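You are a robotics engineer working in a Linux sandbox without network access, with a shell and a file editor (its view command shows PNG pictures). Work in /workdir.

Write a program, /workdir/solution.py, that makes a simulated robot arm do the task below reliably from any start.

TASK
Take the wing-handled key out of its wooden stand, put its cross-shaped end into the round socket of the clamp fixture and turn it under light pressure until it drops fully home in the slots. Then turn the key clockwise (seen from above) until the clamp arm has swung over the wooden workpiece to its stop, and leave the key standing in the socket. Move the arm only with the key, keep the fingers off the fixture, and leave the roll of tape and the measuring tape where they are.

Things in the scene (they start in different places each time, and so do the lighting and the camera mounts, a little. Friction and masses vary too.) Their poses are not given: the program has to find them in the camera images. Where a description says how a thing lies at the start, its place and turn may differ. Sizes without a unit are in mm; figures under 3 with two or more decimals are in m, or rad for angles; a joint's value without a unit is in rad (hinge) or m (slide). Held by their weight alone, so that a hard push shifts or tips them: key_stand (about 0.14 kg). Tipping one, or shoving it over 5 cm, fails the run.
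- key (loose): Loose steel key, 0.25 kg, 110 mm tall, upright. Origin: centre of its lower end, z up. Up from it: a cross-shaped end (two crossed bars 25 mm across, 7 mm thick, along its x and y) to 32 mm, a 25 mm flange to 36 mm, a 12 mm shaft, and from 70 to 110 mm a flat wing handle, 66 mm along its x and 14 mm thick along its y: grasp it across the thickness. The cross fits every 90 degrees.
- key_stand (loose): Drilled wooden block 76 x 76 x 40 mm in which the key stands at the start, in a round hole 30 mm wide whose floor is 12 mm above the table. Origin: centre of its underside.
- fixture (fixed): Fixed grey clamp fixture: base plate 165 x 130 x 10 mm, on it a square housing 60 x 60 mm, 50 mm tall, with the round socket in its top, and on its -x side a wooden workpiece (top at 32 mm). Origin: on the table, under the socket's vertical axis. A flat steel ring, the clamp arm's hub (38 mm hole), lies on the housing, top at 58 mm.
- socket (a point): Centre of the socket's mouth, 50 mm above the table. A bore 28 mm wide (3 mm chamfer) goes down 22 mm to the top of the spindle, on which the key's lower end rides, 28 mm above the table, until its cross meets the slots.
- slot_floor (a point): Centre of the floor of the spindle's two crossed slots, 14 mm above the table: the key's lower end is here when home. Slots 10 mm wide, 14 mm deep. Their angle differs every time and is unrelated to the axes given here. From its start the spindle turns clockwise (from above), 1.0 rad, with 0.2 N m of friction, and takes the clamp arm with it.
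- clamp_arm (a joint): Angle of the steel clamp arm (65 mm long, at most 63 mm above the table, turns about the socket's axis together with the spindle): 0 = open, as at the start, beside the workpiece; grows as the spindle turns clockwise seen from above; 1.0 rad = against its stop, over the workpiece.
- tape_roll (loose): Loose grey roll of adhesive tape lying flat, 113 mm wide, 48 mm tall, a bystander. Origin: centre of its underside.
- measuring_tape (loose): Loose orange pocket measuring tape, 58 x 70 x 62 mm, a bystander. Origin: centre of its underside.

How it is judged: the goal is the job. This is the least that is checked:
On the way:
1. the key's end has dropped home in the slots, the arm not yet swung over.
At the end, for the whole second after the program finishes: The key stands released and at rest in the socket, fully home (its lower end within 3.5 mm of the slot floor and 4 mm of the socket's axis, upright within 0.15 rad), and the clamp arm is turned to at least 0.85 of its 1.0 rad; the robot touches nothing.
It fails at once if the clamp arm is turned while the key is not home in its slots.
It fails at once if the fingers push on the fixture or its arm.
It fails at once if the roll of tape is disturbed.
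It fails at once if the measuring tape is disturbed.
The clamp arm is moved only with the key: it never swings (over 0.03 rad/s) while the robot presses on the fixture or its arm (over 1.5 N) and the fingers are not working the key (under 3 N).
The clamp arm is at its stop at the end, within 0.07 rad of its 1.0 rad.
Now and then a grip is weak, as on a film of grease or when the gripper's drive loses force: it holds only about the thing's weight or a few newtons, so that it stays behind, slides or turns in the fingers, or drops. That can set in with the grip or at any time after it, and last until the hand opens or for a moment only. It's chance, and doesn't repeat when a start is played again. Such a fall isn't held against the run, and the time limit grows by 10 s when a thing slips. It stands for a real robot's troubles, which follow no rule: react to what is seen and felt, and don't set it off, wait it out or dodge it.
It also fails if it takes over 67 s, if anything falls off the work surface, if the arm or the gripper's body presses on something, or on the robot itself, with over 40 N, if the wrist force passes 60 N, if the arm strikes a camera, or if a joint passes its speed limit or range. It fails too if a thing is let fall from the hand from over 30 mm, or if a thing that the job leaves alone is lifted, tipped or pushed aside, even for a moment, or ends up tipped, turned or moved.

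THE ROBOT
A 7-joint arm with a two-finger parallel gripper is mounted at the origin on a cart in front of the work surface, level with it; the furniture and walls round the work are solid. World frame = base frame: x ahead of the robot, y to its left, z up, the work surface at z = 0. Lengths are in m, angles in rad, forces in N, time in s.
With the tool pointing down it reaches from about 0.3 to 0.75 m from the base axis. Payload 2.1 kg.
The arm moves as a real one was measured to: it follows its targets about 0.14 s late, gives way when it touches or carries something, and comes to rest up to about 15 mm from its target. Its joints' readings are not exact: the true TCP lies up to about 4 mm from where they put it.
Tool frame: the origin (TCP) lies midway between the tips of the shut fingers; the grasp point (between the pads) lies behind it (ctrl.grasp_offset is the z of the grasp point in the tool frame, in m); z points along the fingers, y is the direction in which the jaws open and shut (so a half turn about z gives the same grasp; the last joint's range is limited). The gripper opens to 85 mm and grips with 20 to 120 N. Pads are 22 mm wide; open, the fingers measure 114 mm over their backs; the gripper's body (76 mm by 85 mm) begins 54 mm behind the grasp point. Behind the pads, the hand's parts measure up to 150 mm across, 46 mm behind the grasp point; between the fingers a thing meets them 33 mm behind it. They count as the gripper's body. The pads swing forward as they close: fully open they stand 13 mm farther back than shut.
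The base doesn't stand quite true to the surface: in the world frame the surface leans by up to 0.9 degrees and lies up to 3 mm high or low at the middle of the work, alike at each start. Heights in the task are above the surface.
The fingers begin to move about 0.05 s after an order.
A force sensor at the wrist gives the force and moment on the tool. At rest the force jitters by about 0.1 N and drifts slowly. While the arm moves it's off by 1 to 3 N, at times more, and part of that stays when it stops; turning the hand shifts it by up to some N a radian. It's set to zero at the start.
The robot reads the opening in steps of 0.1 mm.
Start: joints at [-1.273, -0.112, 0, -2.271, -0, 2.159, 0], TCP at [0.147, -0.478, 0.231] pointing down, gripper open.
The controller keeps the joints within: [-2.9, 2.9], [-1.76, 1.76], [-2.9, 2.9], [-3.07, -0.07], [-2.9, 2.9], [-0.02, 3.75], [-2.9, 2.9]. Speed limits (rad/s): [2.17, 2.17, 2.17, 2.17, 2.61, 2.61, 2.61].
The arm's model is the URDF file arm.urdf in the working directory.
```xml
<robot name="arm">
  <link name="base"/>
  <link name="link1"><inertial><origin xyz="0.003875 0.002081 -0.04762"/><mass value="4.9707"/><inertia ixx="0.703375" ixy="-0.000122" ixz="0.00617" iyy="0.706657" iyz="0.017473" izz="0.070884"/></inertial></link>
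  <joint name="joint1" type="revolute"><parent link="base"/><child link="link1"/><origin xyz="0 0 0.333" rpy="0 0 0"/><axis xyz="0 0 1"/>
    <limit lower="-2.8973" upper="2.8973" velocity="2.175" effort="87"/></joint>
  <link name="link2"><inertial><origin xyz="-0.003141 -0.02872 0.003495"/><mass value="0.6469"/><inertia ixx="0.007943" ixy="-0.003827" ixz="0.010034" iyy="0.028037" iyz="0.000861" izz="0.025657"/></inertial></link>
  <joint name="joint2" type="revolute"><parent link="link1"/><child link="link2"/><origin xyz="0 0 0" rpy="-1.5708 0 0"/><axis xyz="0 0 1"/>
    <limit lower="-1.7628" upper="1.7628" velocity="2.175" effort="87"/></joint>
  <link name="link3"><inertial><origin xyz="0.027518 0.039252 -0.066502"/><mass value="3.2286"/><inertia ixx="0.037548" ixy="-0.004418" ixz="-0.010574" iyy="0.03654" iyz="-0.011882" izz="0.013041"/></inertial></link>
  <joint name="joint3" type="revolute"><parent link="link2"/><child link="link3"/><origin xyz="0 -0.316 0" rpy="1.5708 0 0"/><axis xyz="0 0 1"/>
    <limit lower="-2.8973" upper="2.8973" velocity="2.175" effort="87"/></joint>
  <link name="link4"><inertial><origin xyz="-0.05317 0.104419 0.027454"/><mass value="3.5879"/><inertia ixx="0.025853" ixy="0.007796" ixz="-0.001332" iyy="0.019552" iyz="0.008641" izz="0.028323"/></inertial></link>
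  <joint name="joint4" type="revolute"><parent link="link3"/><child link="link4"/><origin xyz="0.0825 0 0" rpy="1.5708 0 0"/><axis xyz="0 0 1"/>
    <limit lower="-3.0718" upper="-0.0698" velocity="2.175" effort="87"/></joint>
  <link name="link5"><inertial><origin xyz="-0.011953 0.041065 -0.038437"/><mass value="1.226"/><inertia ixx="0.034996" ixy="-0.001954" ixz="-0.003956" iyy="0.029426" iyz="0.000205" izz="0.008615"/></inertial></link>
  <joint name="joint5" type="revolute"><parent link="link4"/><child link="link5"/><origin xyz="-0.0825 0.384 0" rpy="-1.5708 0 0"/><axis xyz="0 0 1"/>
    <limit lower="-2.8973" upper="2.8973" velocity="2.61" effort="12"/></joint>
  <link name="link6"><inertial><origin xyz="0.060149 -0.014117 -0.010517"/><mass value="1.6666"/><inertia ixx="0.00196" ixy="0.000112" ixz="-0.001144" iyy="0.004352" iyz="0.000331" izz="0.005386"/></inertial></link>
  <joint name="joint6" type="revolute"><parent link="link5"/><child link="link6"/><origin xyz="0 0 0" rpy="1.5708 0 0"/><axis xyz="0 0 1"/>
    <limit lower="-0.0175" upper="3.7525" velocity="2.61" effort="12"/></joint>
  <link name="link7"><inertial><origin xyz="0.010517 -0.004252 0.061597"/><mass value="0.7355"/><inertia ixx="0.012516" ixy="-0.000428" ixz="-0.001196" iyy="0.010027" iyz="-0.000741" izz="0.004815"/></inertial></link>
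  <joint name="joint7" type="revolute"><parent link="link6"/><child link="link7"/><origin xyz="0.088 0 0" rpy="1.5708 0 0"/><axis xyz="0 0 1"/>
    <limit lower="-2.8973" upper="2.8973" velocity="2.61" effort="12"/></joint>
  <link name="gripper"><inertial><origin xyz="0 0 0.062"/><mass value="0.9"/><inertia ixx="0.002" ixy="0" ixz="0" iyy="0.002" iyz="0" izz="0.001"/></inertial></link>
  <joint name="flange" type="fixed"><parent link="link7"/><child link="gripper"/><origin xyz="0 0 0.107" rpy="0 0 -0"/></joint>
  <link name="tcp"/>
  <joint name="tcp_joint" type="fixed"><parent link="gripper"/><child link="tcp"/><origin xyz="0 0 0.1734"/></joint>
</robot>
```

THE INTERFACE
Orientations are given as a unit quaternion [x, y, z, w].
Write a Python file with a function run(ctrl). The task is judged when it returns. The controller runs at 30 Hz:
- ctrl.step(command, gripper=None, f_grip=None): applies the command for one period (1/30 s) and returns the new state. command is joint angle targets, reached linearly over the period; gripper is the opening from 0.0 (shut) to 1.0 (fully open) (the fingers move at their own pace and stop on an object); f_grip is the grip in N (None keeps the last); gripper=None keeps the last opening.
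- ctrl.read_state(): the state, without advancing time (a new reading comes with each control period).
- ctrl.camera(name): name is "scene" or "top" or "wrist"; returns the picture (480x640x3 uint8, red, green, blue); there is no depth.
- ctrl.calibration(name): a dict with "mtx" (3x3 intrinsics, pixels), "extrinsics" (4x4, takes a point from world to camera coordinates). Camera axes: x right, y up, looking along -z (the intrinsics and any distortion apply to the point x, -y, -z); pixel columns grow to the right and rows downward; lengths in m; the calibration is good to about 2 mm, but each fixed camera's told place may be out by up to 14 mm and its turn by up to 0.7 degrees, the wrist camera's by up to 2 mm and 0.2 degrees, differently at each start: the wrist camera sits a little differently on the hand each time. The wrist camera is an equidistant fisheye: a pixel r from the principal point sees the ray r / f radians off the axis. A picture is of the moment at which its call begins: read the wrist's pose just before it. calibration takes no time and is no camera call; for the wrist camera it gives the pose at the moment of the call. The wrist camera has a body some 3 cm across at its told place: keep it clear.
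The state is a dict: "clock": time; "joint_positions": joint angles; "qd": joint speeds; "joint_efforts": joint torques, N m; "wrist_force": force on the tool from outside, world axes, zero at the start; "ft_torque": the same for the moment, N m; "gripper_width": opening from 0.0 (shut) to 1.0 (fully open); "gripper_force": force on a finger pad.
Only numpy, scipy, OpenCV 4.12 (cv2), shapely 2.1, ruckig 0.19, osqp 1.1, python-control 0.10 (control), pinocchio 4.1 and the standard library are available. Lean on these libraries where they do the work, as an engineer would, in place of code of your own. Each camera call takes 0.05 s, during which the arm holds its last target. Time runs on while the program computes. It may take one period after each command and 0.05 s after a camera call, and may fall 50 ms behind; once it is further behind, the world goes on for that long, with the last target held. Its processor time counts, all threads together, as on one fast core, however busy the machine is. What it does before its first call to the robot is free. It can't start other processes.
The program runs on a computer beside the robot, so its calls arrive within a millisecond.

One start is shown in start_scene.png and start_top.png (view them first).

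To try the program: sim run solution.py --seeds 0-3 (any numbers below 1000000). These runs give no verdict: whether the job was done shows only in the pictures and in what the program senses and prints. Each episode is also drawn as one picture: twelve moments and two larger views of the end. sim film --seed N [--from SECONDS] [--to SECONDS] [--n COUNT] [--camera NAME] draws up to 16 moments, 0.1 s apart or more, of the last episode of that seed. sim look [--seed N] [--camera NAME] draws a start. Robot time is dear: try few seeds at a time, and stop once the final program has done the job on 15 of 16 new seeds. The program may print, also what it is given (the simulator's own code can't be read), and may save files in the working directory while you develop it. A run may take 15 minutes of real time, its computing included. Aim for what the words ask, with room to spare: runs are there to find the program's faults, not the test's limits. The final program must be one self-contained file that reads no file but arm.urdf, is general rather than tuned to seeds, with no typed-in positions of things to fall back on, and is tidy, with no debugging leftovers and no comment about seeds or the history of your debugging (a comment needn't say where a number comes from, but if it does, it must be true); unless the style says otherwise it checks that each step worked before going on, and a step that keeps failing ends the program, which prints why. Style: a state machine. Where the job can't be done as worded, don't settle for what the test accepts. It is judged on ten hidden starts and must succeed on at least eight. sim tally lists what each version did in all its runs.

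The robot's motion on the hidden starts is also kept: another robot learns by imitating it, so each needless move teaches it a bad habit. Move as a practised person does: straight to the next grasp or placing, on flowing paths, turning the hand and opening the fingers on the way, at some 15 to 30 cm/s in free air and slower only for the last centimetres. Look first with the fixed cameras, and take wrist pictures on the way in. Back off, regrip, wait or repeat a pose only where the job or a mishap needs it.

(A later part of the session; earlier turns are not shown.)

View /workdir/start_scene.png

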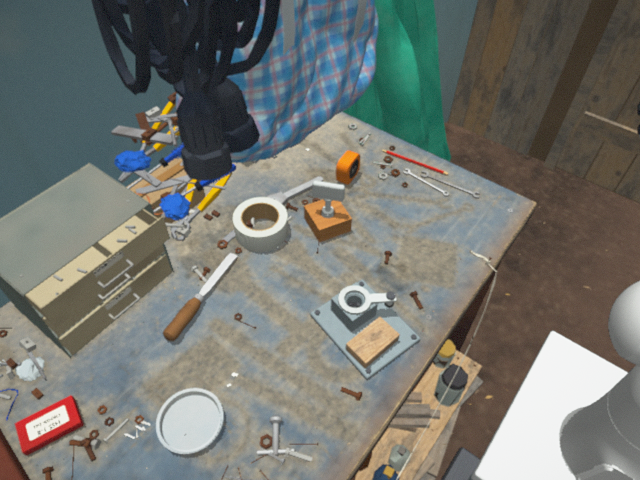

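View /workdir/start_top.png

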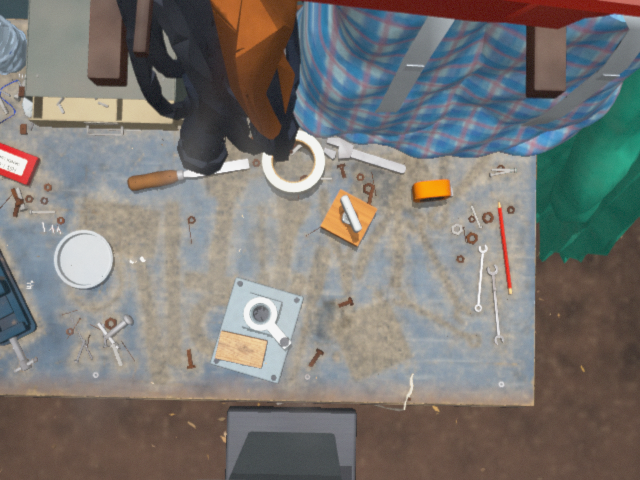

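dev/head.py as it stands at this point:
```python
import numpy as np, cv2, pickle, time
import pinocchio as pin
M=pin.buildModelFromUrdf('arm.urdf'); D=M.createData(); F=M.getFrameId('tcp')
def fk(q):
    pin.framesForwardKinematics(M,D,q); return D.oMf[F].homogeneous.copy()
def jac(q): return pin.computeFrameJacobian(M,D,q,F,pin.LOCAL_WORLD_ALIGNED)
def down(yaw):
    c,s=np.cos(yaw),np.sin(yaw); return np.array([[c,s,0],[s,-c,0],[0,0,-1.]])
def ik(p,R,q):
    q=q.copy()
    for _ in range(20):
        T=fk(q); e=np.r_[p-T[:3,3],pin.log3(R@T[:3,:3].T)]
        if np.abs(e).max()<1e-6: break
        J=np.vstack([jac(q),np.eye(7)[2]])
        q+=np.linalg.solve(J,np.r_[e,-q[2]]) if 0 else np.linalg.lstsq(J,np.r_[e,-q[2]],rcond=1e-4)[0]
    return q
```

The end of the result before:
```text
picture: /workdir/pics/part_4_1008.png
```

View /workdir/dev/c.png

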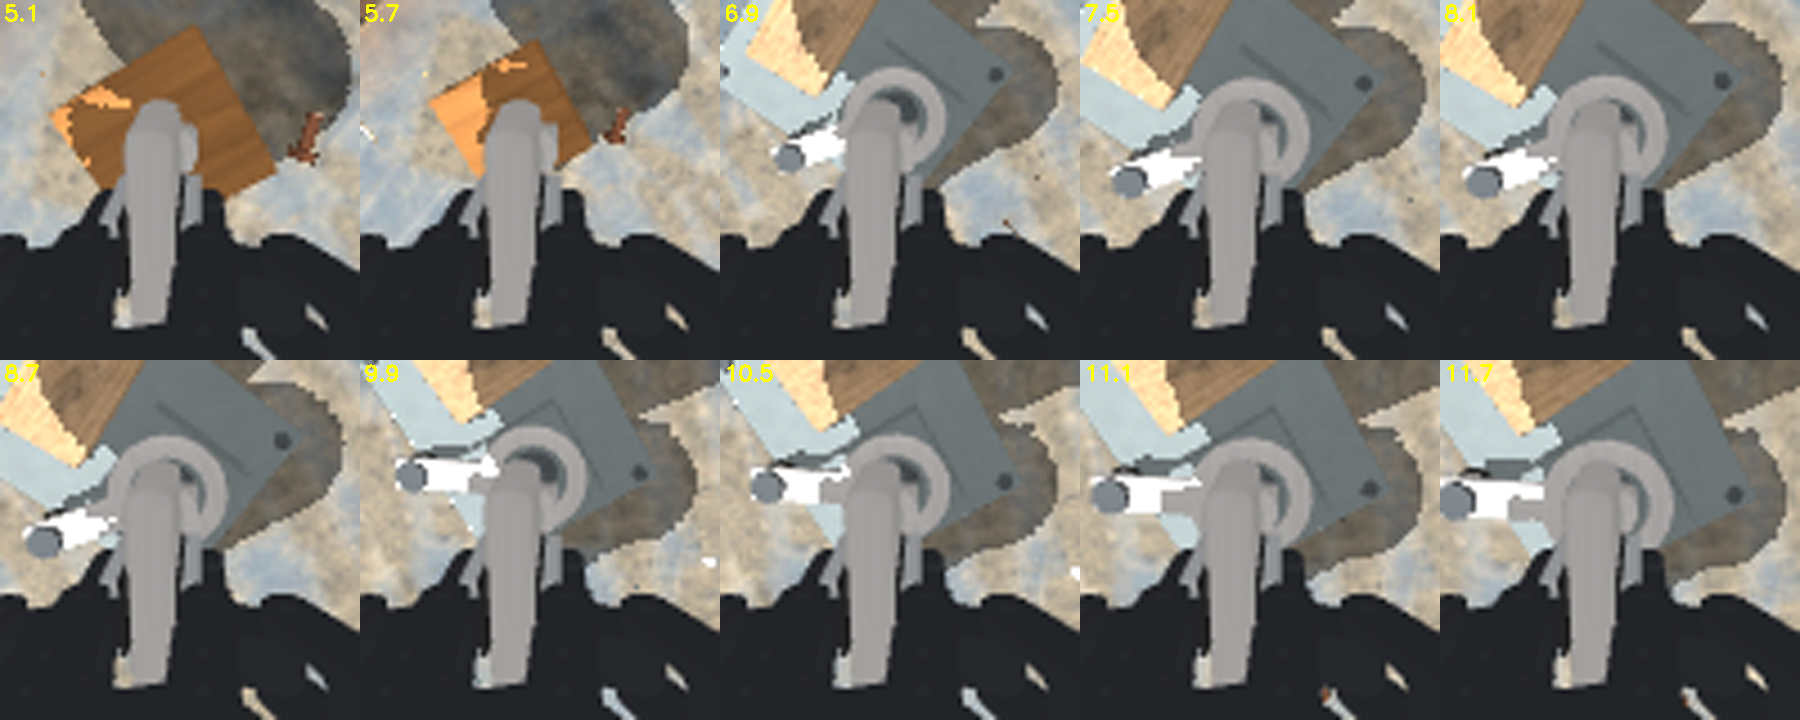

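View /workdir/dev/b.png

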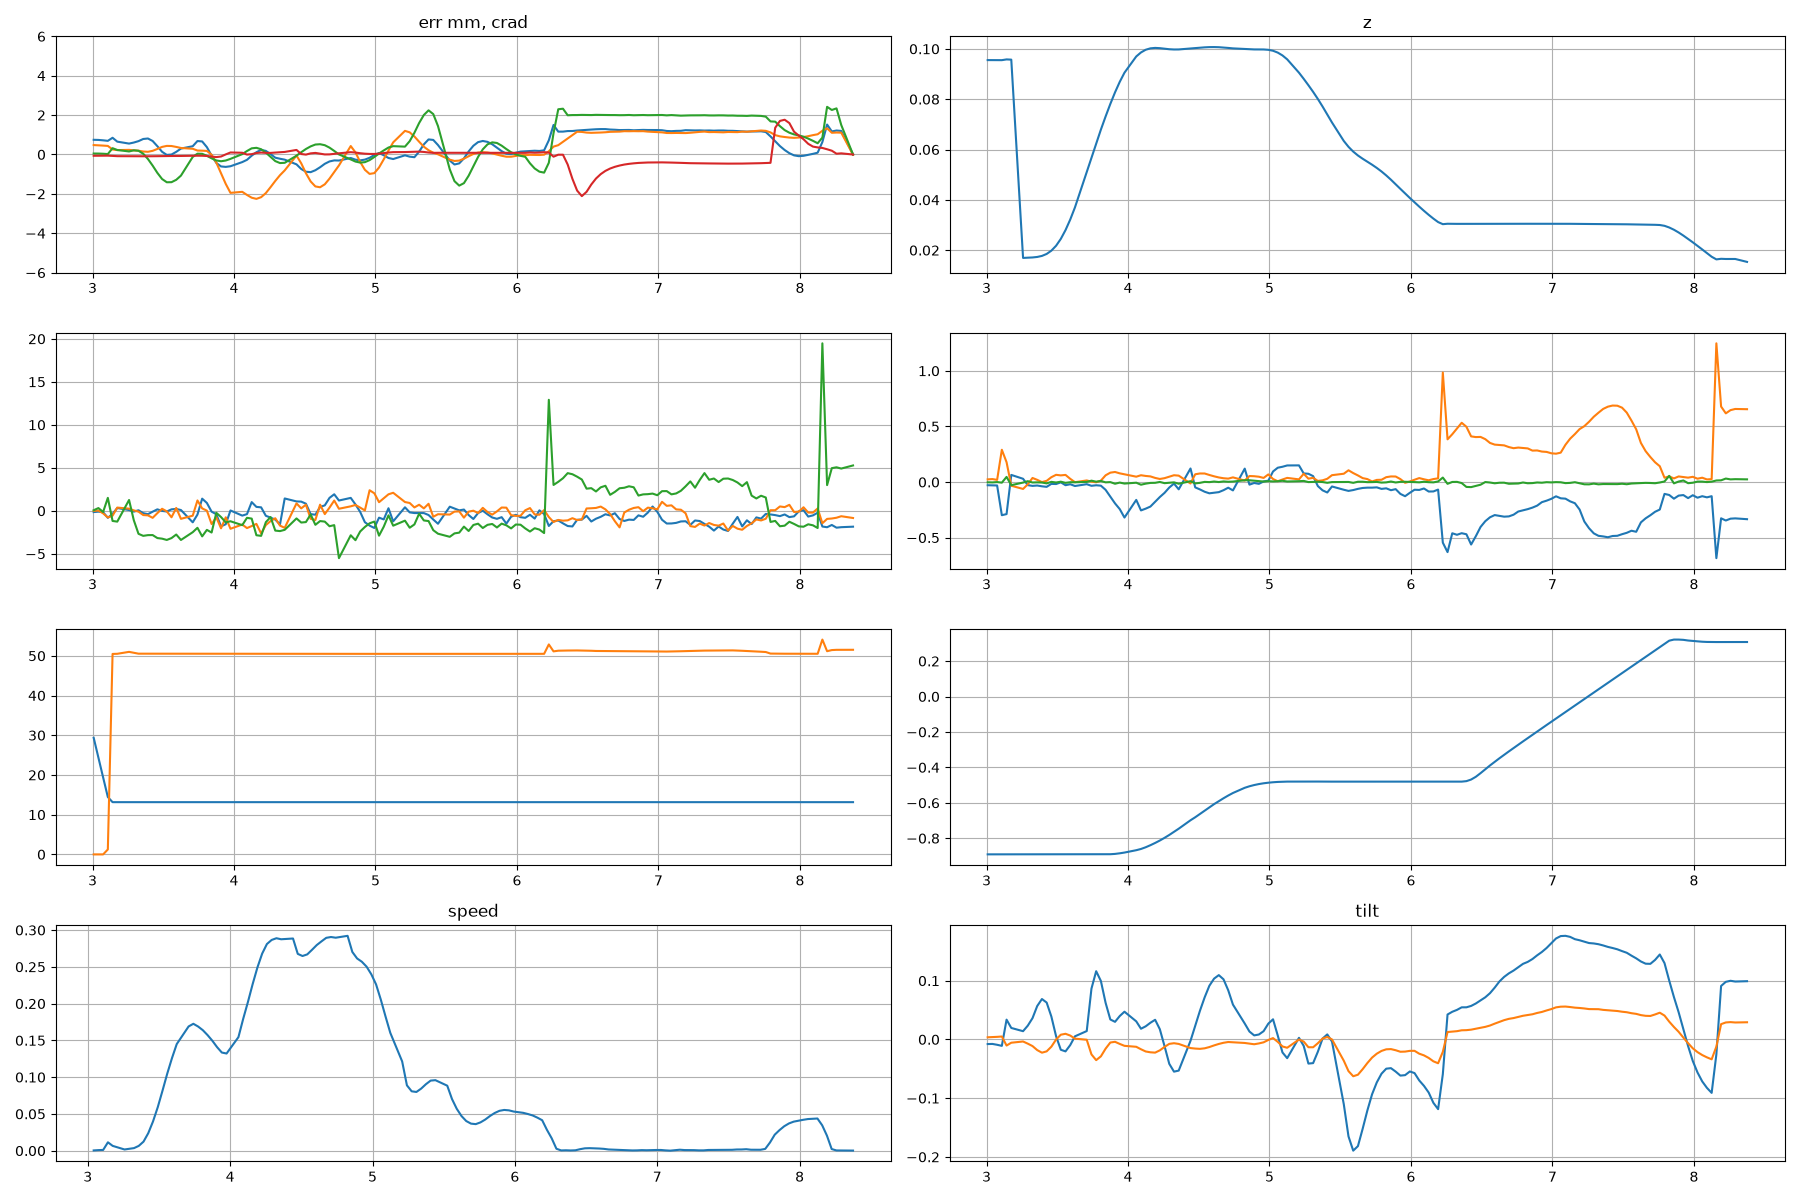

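```bash
cd /workdir && cat dev/head.py; grep -n "def behind_key" -A4 dev/p_things.py; grep -n "def locate_key" -B1 -A32 dev/p_job.py; cat > dev/hub.py <<'E'
import sys,glob,pickle,os
from lib import *
from head import fk
def on_clamp(points, eye, clamp):
    offsets = points - clamp[:3]
    sight = eye - points
    at_hub = np.linalg.norm(offsets[:, :2] + sight[:, :2] * (HUB_TOP - offsets[:, 2:]) / sight[:, 2:], axis=1)
    in_bore = (offsets[:, Z] < 0.044) & (np.linalg.norm(offsets[:, :2], axis=1) < 0.02)
    return in_bore | ((at_hub > 0.018) & (at_hub < 0.032))
np.set_printoptions(precision=4,suppress=True,linewidth=200)
N=(0.0007, 0.0001, 0.001, 0.01, 0.003);W=(0.004, 0.0001, 0.010, 0.12, 0.005)
def runs():
    for fn in sorted(glob.glob('data/run_*.pkl'),key=os.path.getmtime):
        d=pickle.load(open(fn,'rb'))
        if 'fits' not in d: continue
        cl=[f for f in d['fits'] if f[1]=='clamp_outline' and d['pics'][f[0]][0]=='wrist' and f[4][1]>.5]
        if cl: yield fn,d,cl[0][4][0]
def view(d,i):
    n,im,c,st=d['pics'][i]; return View(im,c,fk(st['joint_positions']),st['gripper_width']*.085),st['clock']
if __name__=='__main__':
  for fn,d,clamp in runs():
    for f in d['fits']:
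        if f[1]!='key_outline': continue
        v,t=view(d,f[0])
        if np.linalg.norm(v.hand[:2,3]-clamp[:2])>.03: continue
        h=lambda p:on_clamp(p,v.eye,clamp)
        if len(f[2])==5 and np.allclose(f[3],N):
            pl=lambda x:v.hand@in_hand(x); o=[]
            for hid in (None,h):
                a=fit_outline(v,key_outline,pl,f[2],N,hid);b=fit_outline(v,key_outline,pl,f[2],W,hid);dd=b[0]-f[2]
                mv=a[1]<.8 and b[1]>max(a[1]+.1,.5) and (np.linalg.norm(dd[:3])>.0025 or abs(dd[3])>.04)
                o.append('%.2f %.2f x%5.1f z%5.1f s%5.2f %s'%(a[1],b[1],dd[0]*1e3,dd[2]*1e3,dd[3],'MOVED' if mv else '     '))
            print(fn[-10:-4],'%5.1f held h%3.0f'%(t,1e3*((v.hand@in_hand(f[2]))[2,3]-clamp[2])),' | '.join(o))
        elif len(f[2])==4:
            o=[]
            for hid in (None,h):
                a=fit_outline(v,key_outline,upright,f[2],f[3],hid);dd=a[0][:3]-clamp[:3]
                o.append('%.2f %5.1f %5.1f z%5.1f'%(a[1],*(dd*1e3)))
            print(fn[-10:-4],'%5.1f STAND'%t,' | '.join(o))
E
python3 dev/hub.py > dev/out.txt; grep -c held dev/out.txt; grep held dev/out.txt | awk '{print}' | tail -150; grep STAND dev/out.txt
```

```text
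import numpy as np, cv2, pickle, time
import pinocchio as pin
M=pin.buildModelFromUrdf('arm.urdf'); D=M.createData(); F=M.getFrameId('tcp')
def fk(q):
    pin.framesForwardKinematics(M,D,q); return D.oMf[F].homogeneous.copy()
def jac(q): return pin.computeFrameJacobian(M,D,q,F,pin.LOCAL_WORLD_ALIGNED)
def down(yaw):
    c,s=np.cos(yaw),np.sin(yaw); return np.array([[c,s,0],[s,-c,0],[0,0,-1.]])
def ik(p,R,q):
    q=q.copy()
    for _ in range(20):
        T=fk(q); e=np.r_[p-T[:3,3],pin.log3(R@T[:3,:3].T)]
        if np.abs(e).max()<1e-6: break
        J=np.vstack([jac(q),np.eye(7)[2]])
        q+=np.linalg.solve(J,np.r_[e,-q[2]]) if 0 else np.linalg.lstsq(J,np.r_[e,-q[2]],rcond=1e-4)[0]
    return q
42:def behind_key(points, eye, key):
43-    return (behind_box(points, eye, key, HANDLE_CENTRE - HANDLE_HALF, HANDLE_CENTRE + HANDLE_HALF)
44-            | behind_box(points, eye, key, (-0.006, -0.006, 0.037), (0.006, 0.006, 0.07)))
45-
46-
66-
67:    def locate_key(self, view, spread):
68-        """Update the place of the standing key from a wrist picture; says whether it was seen."""
69-        key, support, _ = fit_outline(view, key_outline, upright, self.key, spread)
70-        print('   key',key,support,_,key-self.key)  #DEV
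71-        if support > MIN_SUPPORT:
72-            self.key = key
73-        return support > MIN_SUPPORT
74-
75-    def fit_held(self, view, spread):
76-        return fit_outline(view, key_outline, lambda held: view.hand @ in_hand(held), self.held, spread)[:2]
77-
78-    def track_held(self, view):
79-        """Check the key in the fingers in a wrist picture, taking its new pose if it has moved.
80-        Returns "same", "moved" or "unseen"."""
81-        _, support = self.fit_held(view, (0.0007, 0.0001, 0.001, 0.01, 0.003))
82-        print('   held',_-self.held,support)  #DEV
83-        if support < 0.8:
84-            held, better = self.fit_held(view, (0.004, 0.0001, 0.010, 0.12, 0.005))
85-            print('       ',held-self.held,better)  #DEV
86-            shift, swing = np.linalg.norm((held - self.held)[:3]), abs(held[3] - self.held[3])
87-            if better > max(support + 0.1, MIN_SUPPORT) and (shift > 0.0025 or swing > 0.04):
88-                self.say(f"the key has moved in the fingers by {1000 * shift:.0f} mm and {swing:.2f} rad")
89-                self.held, self.arm.grip = held, STRONG_GRIP
90-                self.arm.steer_point(in_hand(held)[:3, 3])
91-                return "moved"
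92-        return "same" if support > 0.4 else "unseen"
93-
94-    def fit_clamp(self, view, key, guess, spread):
95-        return fit_outline(view, clamp_outline, upright, guess, spread, lambda p: behind_key(p, view.eye, key))
96-
97-    def locate_clamp(self, view):
98-        """Update the clamp's place from a wrist picture with the key in hand; says whether it was seen well."""
99-        clamp, support, errors = self.fit_clamp(view, view.hand @ in_hand(self.held), self.clamp,
76
560655  28.8 held h 93 0.87 0.89 x -0.0 z  0.3 s-0.00       | 0.81 0.74 x  2.2 z  0.4 s 0.02      
560655  29.1 held h 72 0.73 0.72 x -0.2 z  0.1 s-0.00       | 0.76 0.72 x -0.2 z  0.3 s-0.00      
560655  32.0 held h 13 0.73 0.82 x -0.1 z  0.8 s-0.03       | 0.91 0.88 x -1.0 z  0.8 s-0.03      
564752   5.5 held h 87 0.21 0.28 x -2.0 z 21.4 s-0.06       | 0.19 0.24 x -4.4 z 20.8 s 0.13      
564752  29.6 held h 89 0.89 0.88 x -0.0 z -0.3 s 0.00       | 0.90 0.90 x -0.0 z -0.2 s 0.00      
564752  29.9 held h 69 0.93 0.94 x -0.3 z -0.1 s-0.00       | 0.93 0.93 x -0.4 z -0.1 s-0.00      
564752  33.2 held h 15 0.76 0.85 x -0.0 z  0.6 s-0.03       | 0.90 0.93 x -0.8 z  0.5 s-0.02      
568229  30.4 held h 89 0.92 0.92 x -0.0 z  0.1 s 0.00       | 0.96 0.96 x -0.2 z  0.1 s-0.02      
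568229  30.6 held h 68 0.85 0.84 x  0.1 z  0.5 s 0.01       | 0.82 0.85 x  0.1 z  0.4 s 0.01      
568229  31.9 held h 16 0.90 0.90 x  0.2 z  0.4 s 0.01       | 0.88 0.88 x -0.2 z  0.3 s 0.00      
680979   7.1 held h 92 0.89 0.84 x  0.1 z -0.2 s 0.02       | 0.89 0.82 x -0.1 z  0.0 s 0.02      
680979   7.4 held h 66 0.89 0.88 x -0.1 z -0.1 s 0.00       | 0.87 0.87 x  0.1 z  0.1 s 0.00      
680979   9.0 held h 14 0.79 0.77 x -0.1 z  0.1 s-0.00       | 0.84 0.84 x -0.3 z  0.1 s 0.00      
735857  31.4 held h 91 0.68 0.58 x -0.6 z  0.6 s-0.08       | 0.91 0.91 x  0.0 z  0.1 s 0.00      
735857  31.7 held h 70 0.88 0.88 x  0.1 z  0.3 s 0.00       | 0.92 0.92 x  0.1 z  0.3 s 0.00      
735857  35.1 held h 16 0.75 0.67 x  0.4 z  0.2 s 0.03       | 0.83 0.80 x -2.0 z  0.4 s-0.00      
765762   6.4 held h 90 0.91 0.91 x  0.2 z  0.1 s 0.00       | 0.87 0.89 x  0.2 z  0.2 s 0.00      
765762   6.8 held h 65 0.84 0.83 x  0.2 z  0.5 s 0.00       | 0.82 0.71 x  0.8 z  0.5 s 0.01      
765762   7.9 held h 42 0.37 0.72 x -1.1 z 24.9 s-0.01 MOVED | 0.19 0.45 x -1.2 z 16.1 s 0.04      
765762   9.4 held h 16 0.72 0.76 x -0.4 z  0.6 s-0.05       | 0.90 0.90 x  1.3 z  0.5 s 0.02      
803669   5.9 held h 91 0.91 0.90 x -0.0 z -0.3 s 0.00       | 0.91 0.75 x  1.0 z  0.4 s 0.15      
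803669   6.2 held h 66 0.88 0.88 x -0.0 z -0.2 s 0.00       | 0.84 0.87 x -0.1 z -0.2 s 0.00      
803669  10.1 held h 17 0.68 0.72 x  0.0 z  0.5 s-0.01       | 0.79 0.73 x -0.5 z  0.2 s-0.01      
840874   6.7 held h 89 0.94 0.94 x -0.0 z -0.1 s-0.00       | 0.94 0.96 x  0.1 z -0.1 s 0.02      
840874   7.0 held h 65 0.96 0.96 x -0.1 z -0.1 s-0.00       | 0.93 0.94 x -0.1 z  0.1 s-0.00      
840874   8.9 held h 16 0.82 0.85 x  0.1 z -0.1 s 0.01       | 0.87 0.83 x  0.3 z  0.1 s 0.01      
840874  10.8 held h 15 0.80 0.82 x -0.0 z -0.2 s 0.00       | 0.86 0.86 x  0.2 z  0.1 s 0.00      
863949   5.2 held h 86 0.93 0.92 x -0.0 z  0.0 s-0.00       | 0.91 0.91 x  0.1 z  0.3 s-0.00      
863949   5.6 held h 62 0.89 0.89 x -0.1 z  0.3 s-0.00       | 0.90 0.88 x -0.0 z  0.5 s-0.00      
863949   6.7 held h 13 0.68 0.60 x -0.4 z  0.4 s-0.04       | 0.96 0.96 x -0.5 z  0.3 s-0.01      
863949   6.9 held h 13 0.67 0.60 x -0.5 z  0.5 s-0.06       | 0.96 0.88 x -0.5 z  0.4 s-0.02      
893765   6.2 held h 90 0.83 0.82 x -0.1 z -0.1 s-0.00       | 0.81 0.66 x -3.6 z -0.1 s 0.07      
893765   6.5 held h 65 0.83 0.83 x -0.1 z -0.2 s 0.00       | 0.79 0.53 x  1.4 z  1.8 s 0.25      
893765   7.5 held h 52 0.69 0.71 x -0.9 z  0.6 s-0.09       | 0.69 0.43 x -6.7 z -0.0 s 0.09      
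893765   8.9 held h 73 0.91 0.90 x -0.2 z -0.1 s 0.00       | 0.94 0.94 x -0.4 z -0.2 s 0.00      
893765   9.4 held h 65 0.90 0.91 x -0.2 z -0.3 s 0.00       | 0.92 0.89 x -0.3 z -0.3 s 0.00      
893765  13.1 held h 16 0.73 0.73 x -0.2 z  1.2 s-0.05       | 0.97 0.94 x -0.1 z  0.7 s-0.00      
369396   5.7 held h 90 0.95 0.94 x  0.0 z  0.3 s-0.00       | 0.94 0.98 x -0.1 z  0.4 s-0.02      
369396   6.1 held h 66 0.81 0.78 x -0.5 z  0.7 s 0.06       | 0.80 0.81 x -2.3 z  0.5 s 0.04      
369396   7.7 held h 15 0.79 0.81 x -0.0 z  0.5 s-0.01       | 0.97 1.00 x  0.5 z  0.4 s 0.01      
372012   6.1 held h 90 0.65 0.67 x  0.1 z  0.3 s 0.00       | 0.56 0.51 x -1.7 z  0.4 s 0.03      
372012   6.4 held h 65 0.62 0.51 x -0.8 z  0.4 s 0.06       | 0.60 0.41 x -3.3 z  0.2 s 0.10      
372012   8.8 held h 15 0.74 0.74 x  0.7 z  0.5 s-0.10       | 0.83 0.86 x -0.8 z  0.6 s-0.02      
374703   4.9 held h 92 0.83 0.85 x  0.1 z  0.4 s-0.00       | 0.78 0.76 x -0.2 z  0.6 s-0.06      
374703   5.3 held h 68 0.82 0.83 x -0.1 z  0.1 s-0.01       | 0.83 0.83 x -2.1 z  0.7 s-0.03      
374703   8.5 held h 13 0.69 0.69 x  0.3 z  0.4 s 0.02       | 0.74 0.84 x -1.7 z  0.9 s-0.05 MOVED
385786   5.3 held h 90 0.78 0.78 x -0.0 z  0.1 s-0.00       | 0.78 0.78 x  0.0 z -0.0 s-0.00      
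385786   5.6 held h 66 0.75 0.78 x -0.0 z -0.0 s-0.00       | 0.81 0.81 x  0.1 z  0.2 s-0.00      
385786   8.9 held h 13 0.74 0.77 x -0.3 z  0.2 s-0.04       | 0.89 0.93 x -1.0 z  0.4 s-0.03      
392989   5.5 held h 90 0.94 0.91 x -0.0 z  0.1 s 0.00       | 0.90 0.88 x -0.3 z  0.1 s-0.04      
392989   5.8 held h 66 0.80 0.79 x  0.1 z -0.0 s 0.00       | 0.79 0.80 x  0.0 z  0.0 s 0.00      
392989   9.1 held h 15 0.75 0.75 x  0.2 z  0.2 s-0.00       | 1.00 0.97 x -0.8 z  0.2 s-0.02      
398597   5.2 held h 92 0.90 0.91 x  0.2 z  0.5 s 0.00       | 0.85 0.83 x  0.2 z  0.7 s-0.00      
398597   5.5 held h 68 0.91 0.90 x  0.2 z  0.7 s 0.00       | 0.86 0.75 x -0.9 z  0.7 s 0.06      
398597   7.4 held h 12 0.68 0.70 x -0.4 z -0.8 s 0.03       | 0.70 0.89 x -1.2 z -0.8 s 0.02      
518850  31.7 held h 90 0.91 0.92 x -0.1 z -0.4 s 0.00       | 0.95 0.94 x -0.0 z -0.3 s 0.00      
518850  32.0 held h 69 0.88 0.90 x -0.2 z -0.5 s-0.00       | 0.84 0.87 x -0.3 z -0.5 s-0.00      
518850  35.9 held h 14 0.78 0.86 x  0.0 z  0.6 s-0.01       | 0.93 0.86 x -1.1 z  0.3 s-0.02      
563504   6.7 held h 89 0.82 0.79 x -2.0 z  0.3 s-0.02       | 0.80 0.70 x  0.1 z  0.2 s 0.00      
563504   7.0 held h 64 0.77 0.77 x  0.2 z  0.2 s 0.00       | 0.74 0.75 x  0.3 z  0.2 s 0.00      
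563504  11.1 held h 15 0.80 0.83 x  0.1 z  0.5 s-0.01       | 0.83 0.86 x -0.8 z  0.5 s-0.02      
591395   5.6 held h 89 0.91 0.91 x -0.1 z -0.3 s 0.00       | 0.91 0.93 x -0.1 z -0.2 s 0.00      
591395   5.9 held h 64 0.88 0.87 x -0.1 z -0.3 s 0.00       | 0.84 0.86 x -0.0 z -0.2 s 0.00      
591395   7.5 held h 15 0.76 0.82 x -0.2 z -0.2 s-0.01       | 0.84 0.84 x -0.2 z -0.1 s-0.00      
591395   9.4 held h 13 0.73 0.71 x -0.3 z -0.1 s-0.04       | 0.79 0.82 x  0.9 z  0.1 s 0.01      
631517   5.2 held h 89 0.85 0.89 x -0.0 z -0.3 s 0.00       | 0.93 0.91 x -0.0 z -0.1 s 0.00      
631517   5.5 held h 65 0.92 0.91 x  0.1 z  0.1 s 0.00       | 0.90 0.92 x  0.2 z  0.3 s 0.00      
631517   7.0 held h 43 0.35 0.74 x  0.4 z 19.5 s 0.00 MOVED | 0.21 0.79 x  0.3 z 19.4 s-0.00 MOVED
631517  11.1 held h 15 0.65 0.70 x  0.1 z  0.4 s-0.02       | 0.68 0.69 x -0.4 z  0.3 s-0.02      
853439   5.1 held h 93 0.67 0.67 x  0.1 z  0.4 s-0.00       | 0.81 0.72 x -5.7 z  0.9 s-0.07      
853439   5.4 held h 68 0.77 0.75 x  0.1 z  0.2 s-0.00       | 0.91 0.84 x -2.1 z  0.5 s-0.03      
853439   8.3 held h 13 0.58 0.71 x -5.6 z  1.9 s-0.13 MOVED | 0.77 0.80 x -2.0 z  0.6 s 0.02      
853439   9.3 held h 13 0.57 0.70 x -6.3 z  1.4 s-0.13 MOVED | 0.73 0.75 x -1.8 z  0.2 s 0.01      
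853439  10.3 held h 13 0.55 0.69 x -6.3 z  1.3 s-0.13 MOVED | 0.73 0.79 x -2.3 z -0.1 s 0.02      
853439  11.3 held h 13 0.55 0.69 x -6.3 z  1.3 s-0.13 MOVED | 0.77 0.78 x -1.8 z  0.1 s 0.01      
853439  20.3 held h 13 0.64 0.68 x -6.3 z  1.7 s-0.14       | 0.81 0.73 x -2.4 z  0.1 s 0.02      
571945   5.2 STAND 0.00 -568.1 -185.8 z-19.2 | 0.00 -568.1 -185.8 z-19.2
571945   5.2 STAND 0.00 -568.1 -185.8 z-19.2 | 0.00 -568.1 -185.8 z-19.2
571945   5.6 STAND 0.00 -568.1 -185.8 z-19.2 | 0.00 -568.1 -185.8 z-19.2
571945   5.6 STAND 0.00 -568.1 -185.8 z-19.2 | 0.00 -568.1 -185.8 z-19.2
571945   6.8 STAND 0.00 -568.1 -185.8 z-19.2 | 0.00 -568.1 -185.8 z-19.2
571945   6.8 STAND 0.00 -568.1 -185.8 z-19.2 | 0.00 -568.1 -185.8 z-19.2
571945   7.4 STAND 0.00 -568.1 -185.8 z-19.2 | 0.00 -568.1 -185.8 z-19.2
571945   7.4 STAND 0.00 -568.1 -185.8 z-19.2 | 0.00 -568.1 -185.8 z-19.2
571945   9.7 STAND 0.00 -568.1 -185.8 z-19.2 | 0.00 -568.1 -185.8 z-19.2
571945   9.7 STAND 0.00 -568.1 -185.8 z-19.2 | 0.00 -568.1 -185.8 z-19.2
571945  12.6 STAND 0.71  -0.0  -1.0 z 15.0 | 0.82  -0.8  -1.0 z 16.3
591346   8.9 STAND 0.00 -479.2 155.2 z-20.5 | 0.00 -479.2 155.2 z-20.5
591346   8.9 STAND 0.00 -479.2 155.2 z-20.5 | 0.00 -479.2 155.2 z-20.5
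591346   9.2 STAND 0.00 -479.2 155.2 z-20.5 | 0.00 -479.2 155.2 z-20.5
591346   9.2 STAND 0.00 -479.2 155.2 z-20.5 | 0.00 -479.2 155.2 z-20.5
591346  12.9 STAND 0.00 -479.2 155.2 z-20.5 | 0.00 -479.2 155.2 z-20.5
591346  12.9 STAND 0.00 -479.2 155.2 z-20.5 | 0.00 -479.2 155.2 z-20.5
591346  16.0 STAND 0.68   1.6  -0.1 z 15.7 | 0.89   2.6  -0.6 z 13.8
760352   5.2 STAND 0.00 -567.9 -185.7 z-18.1 | 0.00 -567.9 -185.7 z-18.1
760352   5.2 STAND 0.00 -567.9 -185.7 z-18.1 | 0.00 -567.9 -185.7 z-18.1
760352   5.5 STAND 0.00 -567.9 -185.7 z-18.1 | 0.00 -567.9 -185.7 z-18.1
760352   5.5 STAND 0.00 -567.9 -185.7 z-18.1 | 0.00 -567.9 -185.7 z-18.1
760352   8.0 STAND 0.00 -567.9 -185.7 z-18.1 | 0.00 -567.9 -185.7 z-18.1
760352   8.0 STAND 0.00 -567.9 -185.7 z-18.1 | 0.00 -567.9 -185.7 z-18.1
760352  10.8 STAND 0.67  -0.2  -0.9 z 16.1 | 0.88   0.6  -0.9 z 14.8
763469   5.5 STAND 0.00 -464.3 -78.2 z-18.3 | 0.00 -464.3 -78.2 z-18.3
763469   5.5 STAND 0.00 -464.3 -78.2 z-18.3 | 0.00 -464.3 -78.2 z-18.3
763469   5.8 STAND 0.00 -464.3 -78.2 z-18.3 | 0.00 -464.3 -78.2 z-18.3
763469   5.8 STAND 0.00 -464.3 -78.2 z-18.3 | 0.00 -464.3 -78.2 z-18.3
763469   7.9 STAND 0.00 -464.3 -78.2 z-18.3 | 0.00 -464.3 -78.2 z-18.3
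763469   7.9 STAND 0.00 -464.3 -78.2 z-18.3 | 0.00 -464.3 -78.2 z-18.3
763469  11.0 STAND 0.82   0.7  -1.1 z 13.2 | 0.79   1.0  -1.9 z 11.5
763513   5.1 STAND 0.00 -499.4 -95.7 z-19.7 | 0.00 -499.4 -95.7 z-19.7
763513   5.1 STAND 0.00 -499.4 -95.7 z-19.7 | 0.00 -499.4 -95.7 z-19.7
763513   5.4 STAND 0.00 -499.4 -95.7 z-19.7 | 0.00 -499.4 -95.7 z-19.7
763513   5.4 STAND 0.00 -499.4 -95.7 z-19.7 | 0.00 -499.4 -95.7 z-19.7
763513   8.8 STAND 0.00 -499.4 -95.7 z-19.7 | 0.00 -499.4 -95.7 z-19.7
763513   8.8 STAND 0.00 -499.4 -95.7 z-19.7 | 0.00 -499.4 -95.7 z-19.7
763513  11.7 STAND 0.54   0.1   0.1 z 15.5 | 0.76   0.5   0.3 z 14.8
765290   5.7 STAND 0.00 -497.5 -133.0 z-17.0 | 0.00 -497.5 -133.0 z-17.0
765290   5.7 STAND 0.00 -497.5 -133.0 z-17.0 | 0.00 -497.5 -133.0 z-17.0
765290   6.0 STAND 0.00 -497.5 -133.0 z-17.0 | 0.00 -497.5 -133.0 z-17.0
765290   6.0 STAND 0.00 -497.5 -133.0 z-17.0 | 0.00 -497.5 -133.0 z-17.0
765290   9.7 STAND 0.00 -497.5 -133.0 z-17.0 | 0.00 -497.5 -133.0 z-17.0
765290   9.7 STAND 0.00 -497.5 -133.0 z-17.0 | 0.00 -497.5 -133.0 z-17.0
765290  12.6 STAND 0.74   1.1   0.2 z 10.5 | 0.86   0.1  -0.5 z 12.7
781406   6.0 STAND 0.00 -471.0 163.6 z-20.2 | 0.00 -471.0 163.6 z-20.2
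781406   6.0 STAND 0.00 -471.0 163.6 z-20.2 | 0.00 -471.0 163.6 z-20.2
781406   6.3 STAND 0.00 -471.0 163.6 z-20.2 | 0.00 -471.0 163.6 z-20.2
781406   6.3 STAND 0.00 -471.0 163.6 z-20.2 | 0.00 -471.0 163.6 z-20.2
781406   8.1 STAND 0.00 -471.0 163.6 z-20.2 | 0.00 -471.0 163.6 z-20.2
781406   8.1 STAND 0.00 -471.0 163.6 z-20.2 | 0.00 -471.0 163.6 z-20.2
781406  10.9 STAND 0.73  -0.3   0.0 z 16.3 | 0.70   1.0  -1.6 z 12.4
785891   5.1 STAND 0.00 -535.3 -102.3 z-19.7 | 0.00 -535.3 -102.3 z-19.7
785891   5.1 STAND 0.00 -535.3 -102.3 z-19.7 | 0.00 -535.3 -102.3 z-19.7
785891   5.4 STAND 0.00 -535.3 -102.3 z-19.7 | 0.00 -535.3 -102.3 z-19.7
785891   5.4 STAND 0.00 -535.3 -102.3 z-19.7 | 0.00 -535.3 -102.3 z-19.7
785891   9.3 STAND 0.00 -535.3 -102.3 z-19.7 | 0.00 -535.3 -102.3 z-19.7
785891   9.3 STAND 0.00 -535.3 -102.3 z-19.7 | 0.00 -535.3 -102.3 z-19.7
785891  12.1 STAND 0.79   0.7   0.0 z 14.5 | 0.89   0.2  -0.2 z 15.5
888626   5.2 STAND 0.00 -624.8 -115.0 z-19.5 | 0.00 -624.8 -115.0 z-19.5
888626   5.2 STAND 0.00 -624.8 -115.0 z-19.5 | 0.00 -624.8 -115.0 z-19.5
888626   5.5 STAND 0.00 -624.8 -115.0 z-19.5 | 0.00 -624.8 -115.0 z-19.5
888626   5.5 STAND 0.00 -624.8 -115.0 z-19.5 | 0.00 -624.8 -115.0 z-19.5
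888626   8.0 STAND 0.00 -624.8 -115.0 z-19.5 | 0.00 -624.8 -115.0 z-19.5
888626   8.0 STAND 0.00 -624.8 -115.0 z-19.5 | 0.00 -624.8 -115.0 z-19.5
888626  10.8 STAND 0.71   0.0  -1.2 z 13.0 | 0.85   0.2  -1.4 z 12.5
889387   6.7 STAND 0.00 -547.0 151.5 z-20.4 | 0.00 -547.0 151.5 z-20.4
889387   6.7 STAND 0.00 -547.0 151.5 z-20.4 | 0.00 -547.0 151.5 z-20.4
889387   7.0 STAND 0.00 -547.0 151.5 z-20.4 | 0.00 -547.0 151.5 z-20.4
889387   7.0 STAND 0.00 -547.0 151.5 z-20.4 | 0.00 -547.0 151.5 z-20.4
889387   8.2 STAND 0.00 -547.0 151.5 z-20.4 | 0.00 -547.0 151.5 z-20.4
889387   8.2 STAND 0.00 -547.0 151.5 z-20.4 | 0.00 -547.0 151.5 z-20.4
889387  11.3 STAND 0.83   0.0   0.0 z 15.9 | 0.89   0.3  -0.8 z 14.2
893669   5.3 STAND 0.00 -576.9 -157.6 z-20.3 | 0.00 -576.9 -157.6 z-20.3
893669   5.3 STAND 0.00 -576.9 -157.6 z-20.3 | 0.00 -576.9 -157.6 z-20.3
893669   5.6 STAND 0.00 -576.9 -157.6 z-20.3 | 0.00 -576.9 -157.6 z-20.3
893669   5.6 STAND 0.00 -576.9 -157.6 z-20.3 | 0.00 -576.9 -157.6 z-20.3
893669   8.0 STAND 0.00 -576.9 -157.6 z-20.3 | 0.00 -576.9 -157.6 z-20.3
893669   8.0 STAND 0.00 -576.9 -157.6 z-20.3 | 0.00 -576.9 -157.6 z-20.3
893669  10.8 STAND 0.77   0.9  -0.8 z 14.5 | 0.92   1.1  -0.7 z 14.0
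901914   6.3 STAND 0.00 -458.3 215.5 z-18.0 | 0.00 -458.3 215.5 z-18.0
901914   6.3 STAND 0.00 -458.3 215.5 z-18.0 | 0.00 -458.3 215.5 z-18.0
901914   6.6 STAND 0.00 -458.3 215.5 z-18.0 | 0.00 -458.3 215.5 z-18.0
901914   6.6 STAND 0.00 -458.3 215.5 z-18.0 | 0.00 -458.3 215.5 z-18.0
901914   9.9 STAND 0.00 -458.3 215.5 z-18.0 | 0.00 -458.3 215.5 z-18.0
901914   9.9 STAND 0.00 -458.3 215.5 z-18.0 | 0.00 -458.3 215.5 z-18.0
901914  12.7 STAND 0.65   1.2   0.9 z 16.6 | 0.66   1.2   0.9 z 16.7
913821   5.6 STAND 0.00 -462.1  67.3 z-20.1 | 0.00 -462.1  67.3 z-20.1
913821   5.6 STAND 0.00 -462.1  67.3 z-20.1 | 0.00 -462.1  67.3 z-20.1
913821   5.9 STAND 0.00 -462.1  67.3 z-20.1 | 0.00 -462.1  67.3 z-20.1
913821   5.9 STAND 0.00 -462.1  67.3 z-20.1 | 0.00 -462.1  67.3 z-20.1
913821   9.8 STAND 0.00 -462.1  67.3 z-20.1 | 0.00 -462.1  67.3 z-20.1
913821   9.8 STAND 0.00 -462.1  67.3 z-20.1 | 0.00 -462.1  67.3 z-20.1
913821  12.6 STAND 0.89   0.6   0.2 z 13.8 | 0.96   0.7   0.4 z 13.6
918452   5.2 STAND 0.00 -470.6 -60.0 z-20.1 | 0.00 -470.6 -60.0 z-20.1
918452   5.2 STAND 0.00 -470.6 -60.0 z-20.1 | 0.00 -470.6 -60.0 z-20.1
918452   5.6 STAND 0.00 -470.6 -60.0 z-20.1 | 0.00 -470.6 -60.0 z-20.1
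918452   5.6 STAND 0.00 -470.6 -60.0 z-20.1 | 0.00 -470.6 -60.0 z-20.1
918452   9.6 STAND 0.00 -470.6 -60.0 z-20.1 | 0.00 -470.6 -60.0 z-20.1
918452   9.6 STAND 0.00 -470.6 -60.0 z-20.1 | 0.00 -470.6 -60.0 z-20.1
918452  10.0 STAND 0.66   1.5   0.3 z 12.4 | 0.90   1.3   0.2 z 12.7
918452  10.5 STAND 0.00 -471.3 -59.8 z-20.0 | 0.00 -471.3 -59.8 z-20.0
918452  10.7 STAND 0.00 -471.1 -60.2 z-20.4 | 0.00 -471.1 -60.2 z-20.4
918452  10.7 STAND 0.00 -471.1 -60.2 z-20.4 | 0.00 -471.1 -60.2 z-20.4
918452  13.5 STAND 0.77   0.9  -0.1 z 13.3 | 0.93   1.8  -0.6 z 11.6
919072   5.2 STAND 0.00 -484.0 -89.6 z-17.1 | 0.00 -484.0 -89.6 z-17.1
919072   5.2 STAND 0.00 -484.0 -89.6 z-17.1 | 0.00 -484.0 -89.6 z-17.1
919072   5.5 STAND 0.00 -484.0 -89.6 z-17.1 | 0.00 -484.0 -89.6 z-17.1
919072   5.5 STAND 0.00 -484.0 -89.6 z-17.1 | 0.00 -484.0 -89.6 z-17.1
919072   7.3 STAND 0.00 -484.0 -89.6 z-17.1 | 0.00 -484.0 -89.6 z-17.1
919072   7.3 STAND 0.00 -484.0 -89.6 z-17.1 | 0.00 -484.0 -89.6 z-17.1
919072  10.2 STAND 0.54   1.8  -1.7 z 13.4 | 0.82   2.4  -3.1 z 11.0
926501   6.5 STAND 0.00 -635.5  84.1 z-23.3 | 0.00 -635.5  84.1 z-23.3
926501   6.5 STAND 0.00 -635.5  84.1 z-23.3 | 0.00 -635.5  84.1 z-23.3
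926501   6.8 STAND 0.00 -635.5  84.1 z-23.3 | 0.00 -635.5  84.1 z-23.3
926501   6.8 STAND 0.00 -635.5  84.1 z-23.3 | 0.00 -635.5  84.1 z-23.3
926501   8.4 STAND 0.00 -635.5  84.1 z-23.3 | 0.00 -635.5  84.1 z-23.3
926501   8.4 STAND 0.00 -635.5  84.1 z-23.3 | 0.00 -635.5  84.1 z-23.3
926501  11.1 STAND 0.67   0.5  -1.6 z 13.4 | 0.71   1.1  -2.1 z 11.9
359585  37.9 STAND 0.00 -590.5 -84.2 z-17.6 | 0.00 -590.5 -84.2 z-17.6
359585  38.2 STAND 0.00 -590.5 -84.2 z-17.6 | 0.00 -590.5 -84.2 z-17.6
359585  41.9 STAND 0.00 -590.5 -84.2 z-17.6 | 0.00 -590.5 -84.2 z-17.6
359585  41.9 STAND 0.00 -590.5 -84.2 z-17.6 | 0.00 -590.5 -84.2 z-17.6
359585  44.9 STAND 0.82   0.1  -0.9 z 15.6 | 0.89   2.5  -1.7 z 10.9
560655  34.6 STAND 0.82   0.8  -1.0 z 13.7 | 0.82   1.9  -1.6 z 11.5
564752   6.0 STAND 0.32  -1.5   0.6 z 20.1 | 0.32   0.8   5.7 z 22.8
564752  35.9 STAND 0.73  -0.8   0.1 z 17.3 | 0.89   0.7  -1.1 z 13.9
568229  34.9 STAND 0.76  -0.1  -0.9 z 15.5 | 0.74   0.7  -2.5 z 12.3
680979  11.8 STAND 0.80   0.3  -2.4 z 10.3 | 0.87   0.3  -2.5 z 10.5
735857  37.8 STAND 0.84   0.4  -0.1 z 16.2 | 0.92   0.6   0.0 z 15.9
765762   8.3 STAND 0.75   1.5  -0.8 z 16.4 | 0.82   1.7  -0.9 z 16.1
765762  12.2 STAND 0.54   0.4  -1.1 z 13.7 | 0.79  -0.6  -1.2 z 14.2
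803669   7.6 STAND 0.84   1.3   0.2 z 30.2 | 0.83   1.2   0.2 z 30.6
803669  12.9 STAND 0.80   0.3   1.2 z 17.0 | 0.91   0.8   1.1 z 16.0
840874  10.1 STAND 0.80   0.6   0.7 z 14.3 | 0.89   0.3   0.8 z 14.2
840874  13.0 STAND 0.64  -0.8   0.7 z 16.6 | 0.85   0.9  -0.5 z 12.8
863949   9.9 STAND 0.69  -4.0   1.7 z 12.5 | 0.64  -5.4   0.4 z  9.2
893765  15.8 STAND 0.75   5.8  -3.6 z 15.7 | 0.87   6.3  -3.9 z 14.7
369396  10.6 STAND 0.83   0.2  -2.1 z 14.5 | 0.88   0.3  -2.2 z 14.1
372012  11.6 STAND 0.64  -0.7  -0.5 z 15.4 | 0.80  -0.1  -2.0 z 12.5
374703  11.4 STAND 0.82   0.1  -0.7 z 14.7 | 0.88   0.5  -1.1 z 13.5
385786  11.6 STAND 0.68   0.1  -1.6 z 13.3 | 0.66   0.3  -1.7 z 13.0
392989  11.9 STAND 0.81   0.5   0.3 z 14.7 | 0.93   1.6   0.6 z 12.6
398597  10.2 STAND 0.74   0.1  -1.3 z 13.3 | 0.82   0.8  -3.2 z  9.6
518850  38.6 STAND 0.82   0.2  -1.0 z 15.4 | 0.84   1.4  -1.4 z 13.1
563504   8.2 STAND 0.85   2.3   0.6 z 28.8 | 0.84   1.8   1.0 z 28.9
563504  14.0 STAND 0.76   1.3   0.9 z 15.6 | 0.76   2.0   0.3 z 13.8
591395   8.6 STAND 0.60   0.8   0.2 z 12.3 | 0.65   1.5  -0.1 z  8.7
591395  11.6 STAND 0.77  -0.0   1.0 z 13.6 | 0.66   0.6   0.3 z 11.9
631517   7.4 STAND 0.67   1.2   0.7 z 30.1 | 0.77   2.3   1.0 z 28.6
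631517  13.8 STAND 0.69   0.5   0.6 z 14.3 | 0.71   0.2   0.5 z 13.9
853439   8.6 STAND 0.52   3.2   0.3 z 12.6 | 0.84   1.0  -0.3 z 13.4
853439   9.7 STAND 0.57   3.3   0.2 z 13.1 | 0.84   1.0  -0.4 z 13.7
853439  10.6 STAND 0.58   3.0   0.4 z 12.8 | 0.87   1.1  -0.2 z 13.2
853439  11.6 STAND 0.48   3.0   0.4 z 12.6 | 0.81   1.0  -0.2 z 13.2
853439  19.2 STAND 0.63   2.7   0.4 z 13.6 | 0.85   1.8   0.2 z 15.2
853439  23.2 STAND 0.65   0.4   0.7 z 15.1 | 0.84   1.7  -1.2 z 11.0
```

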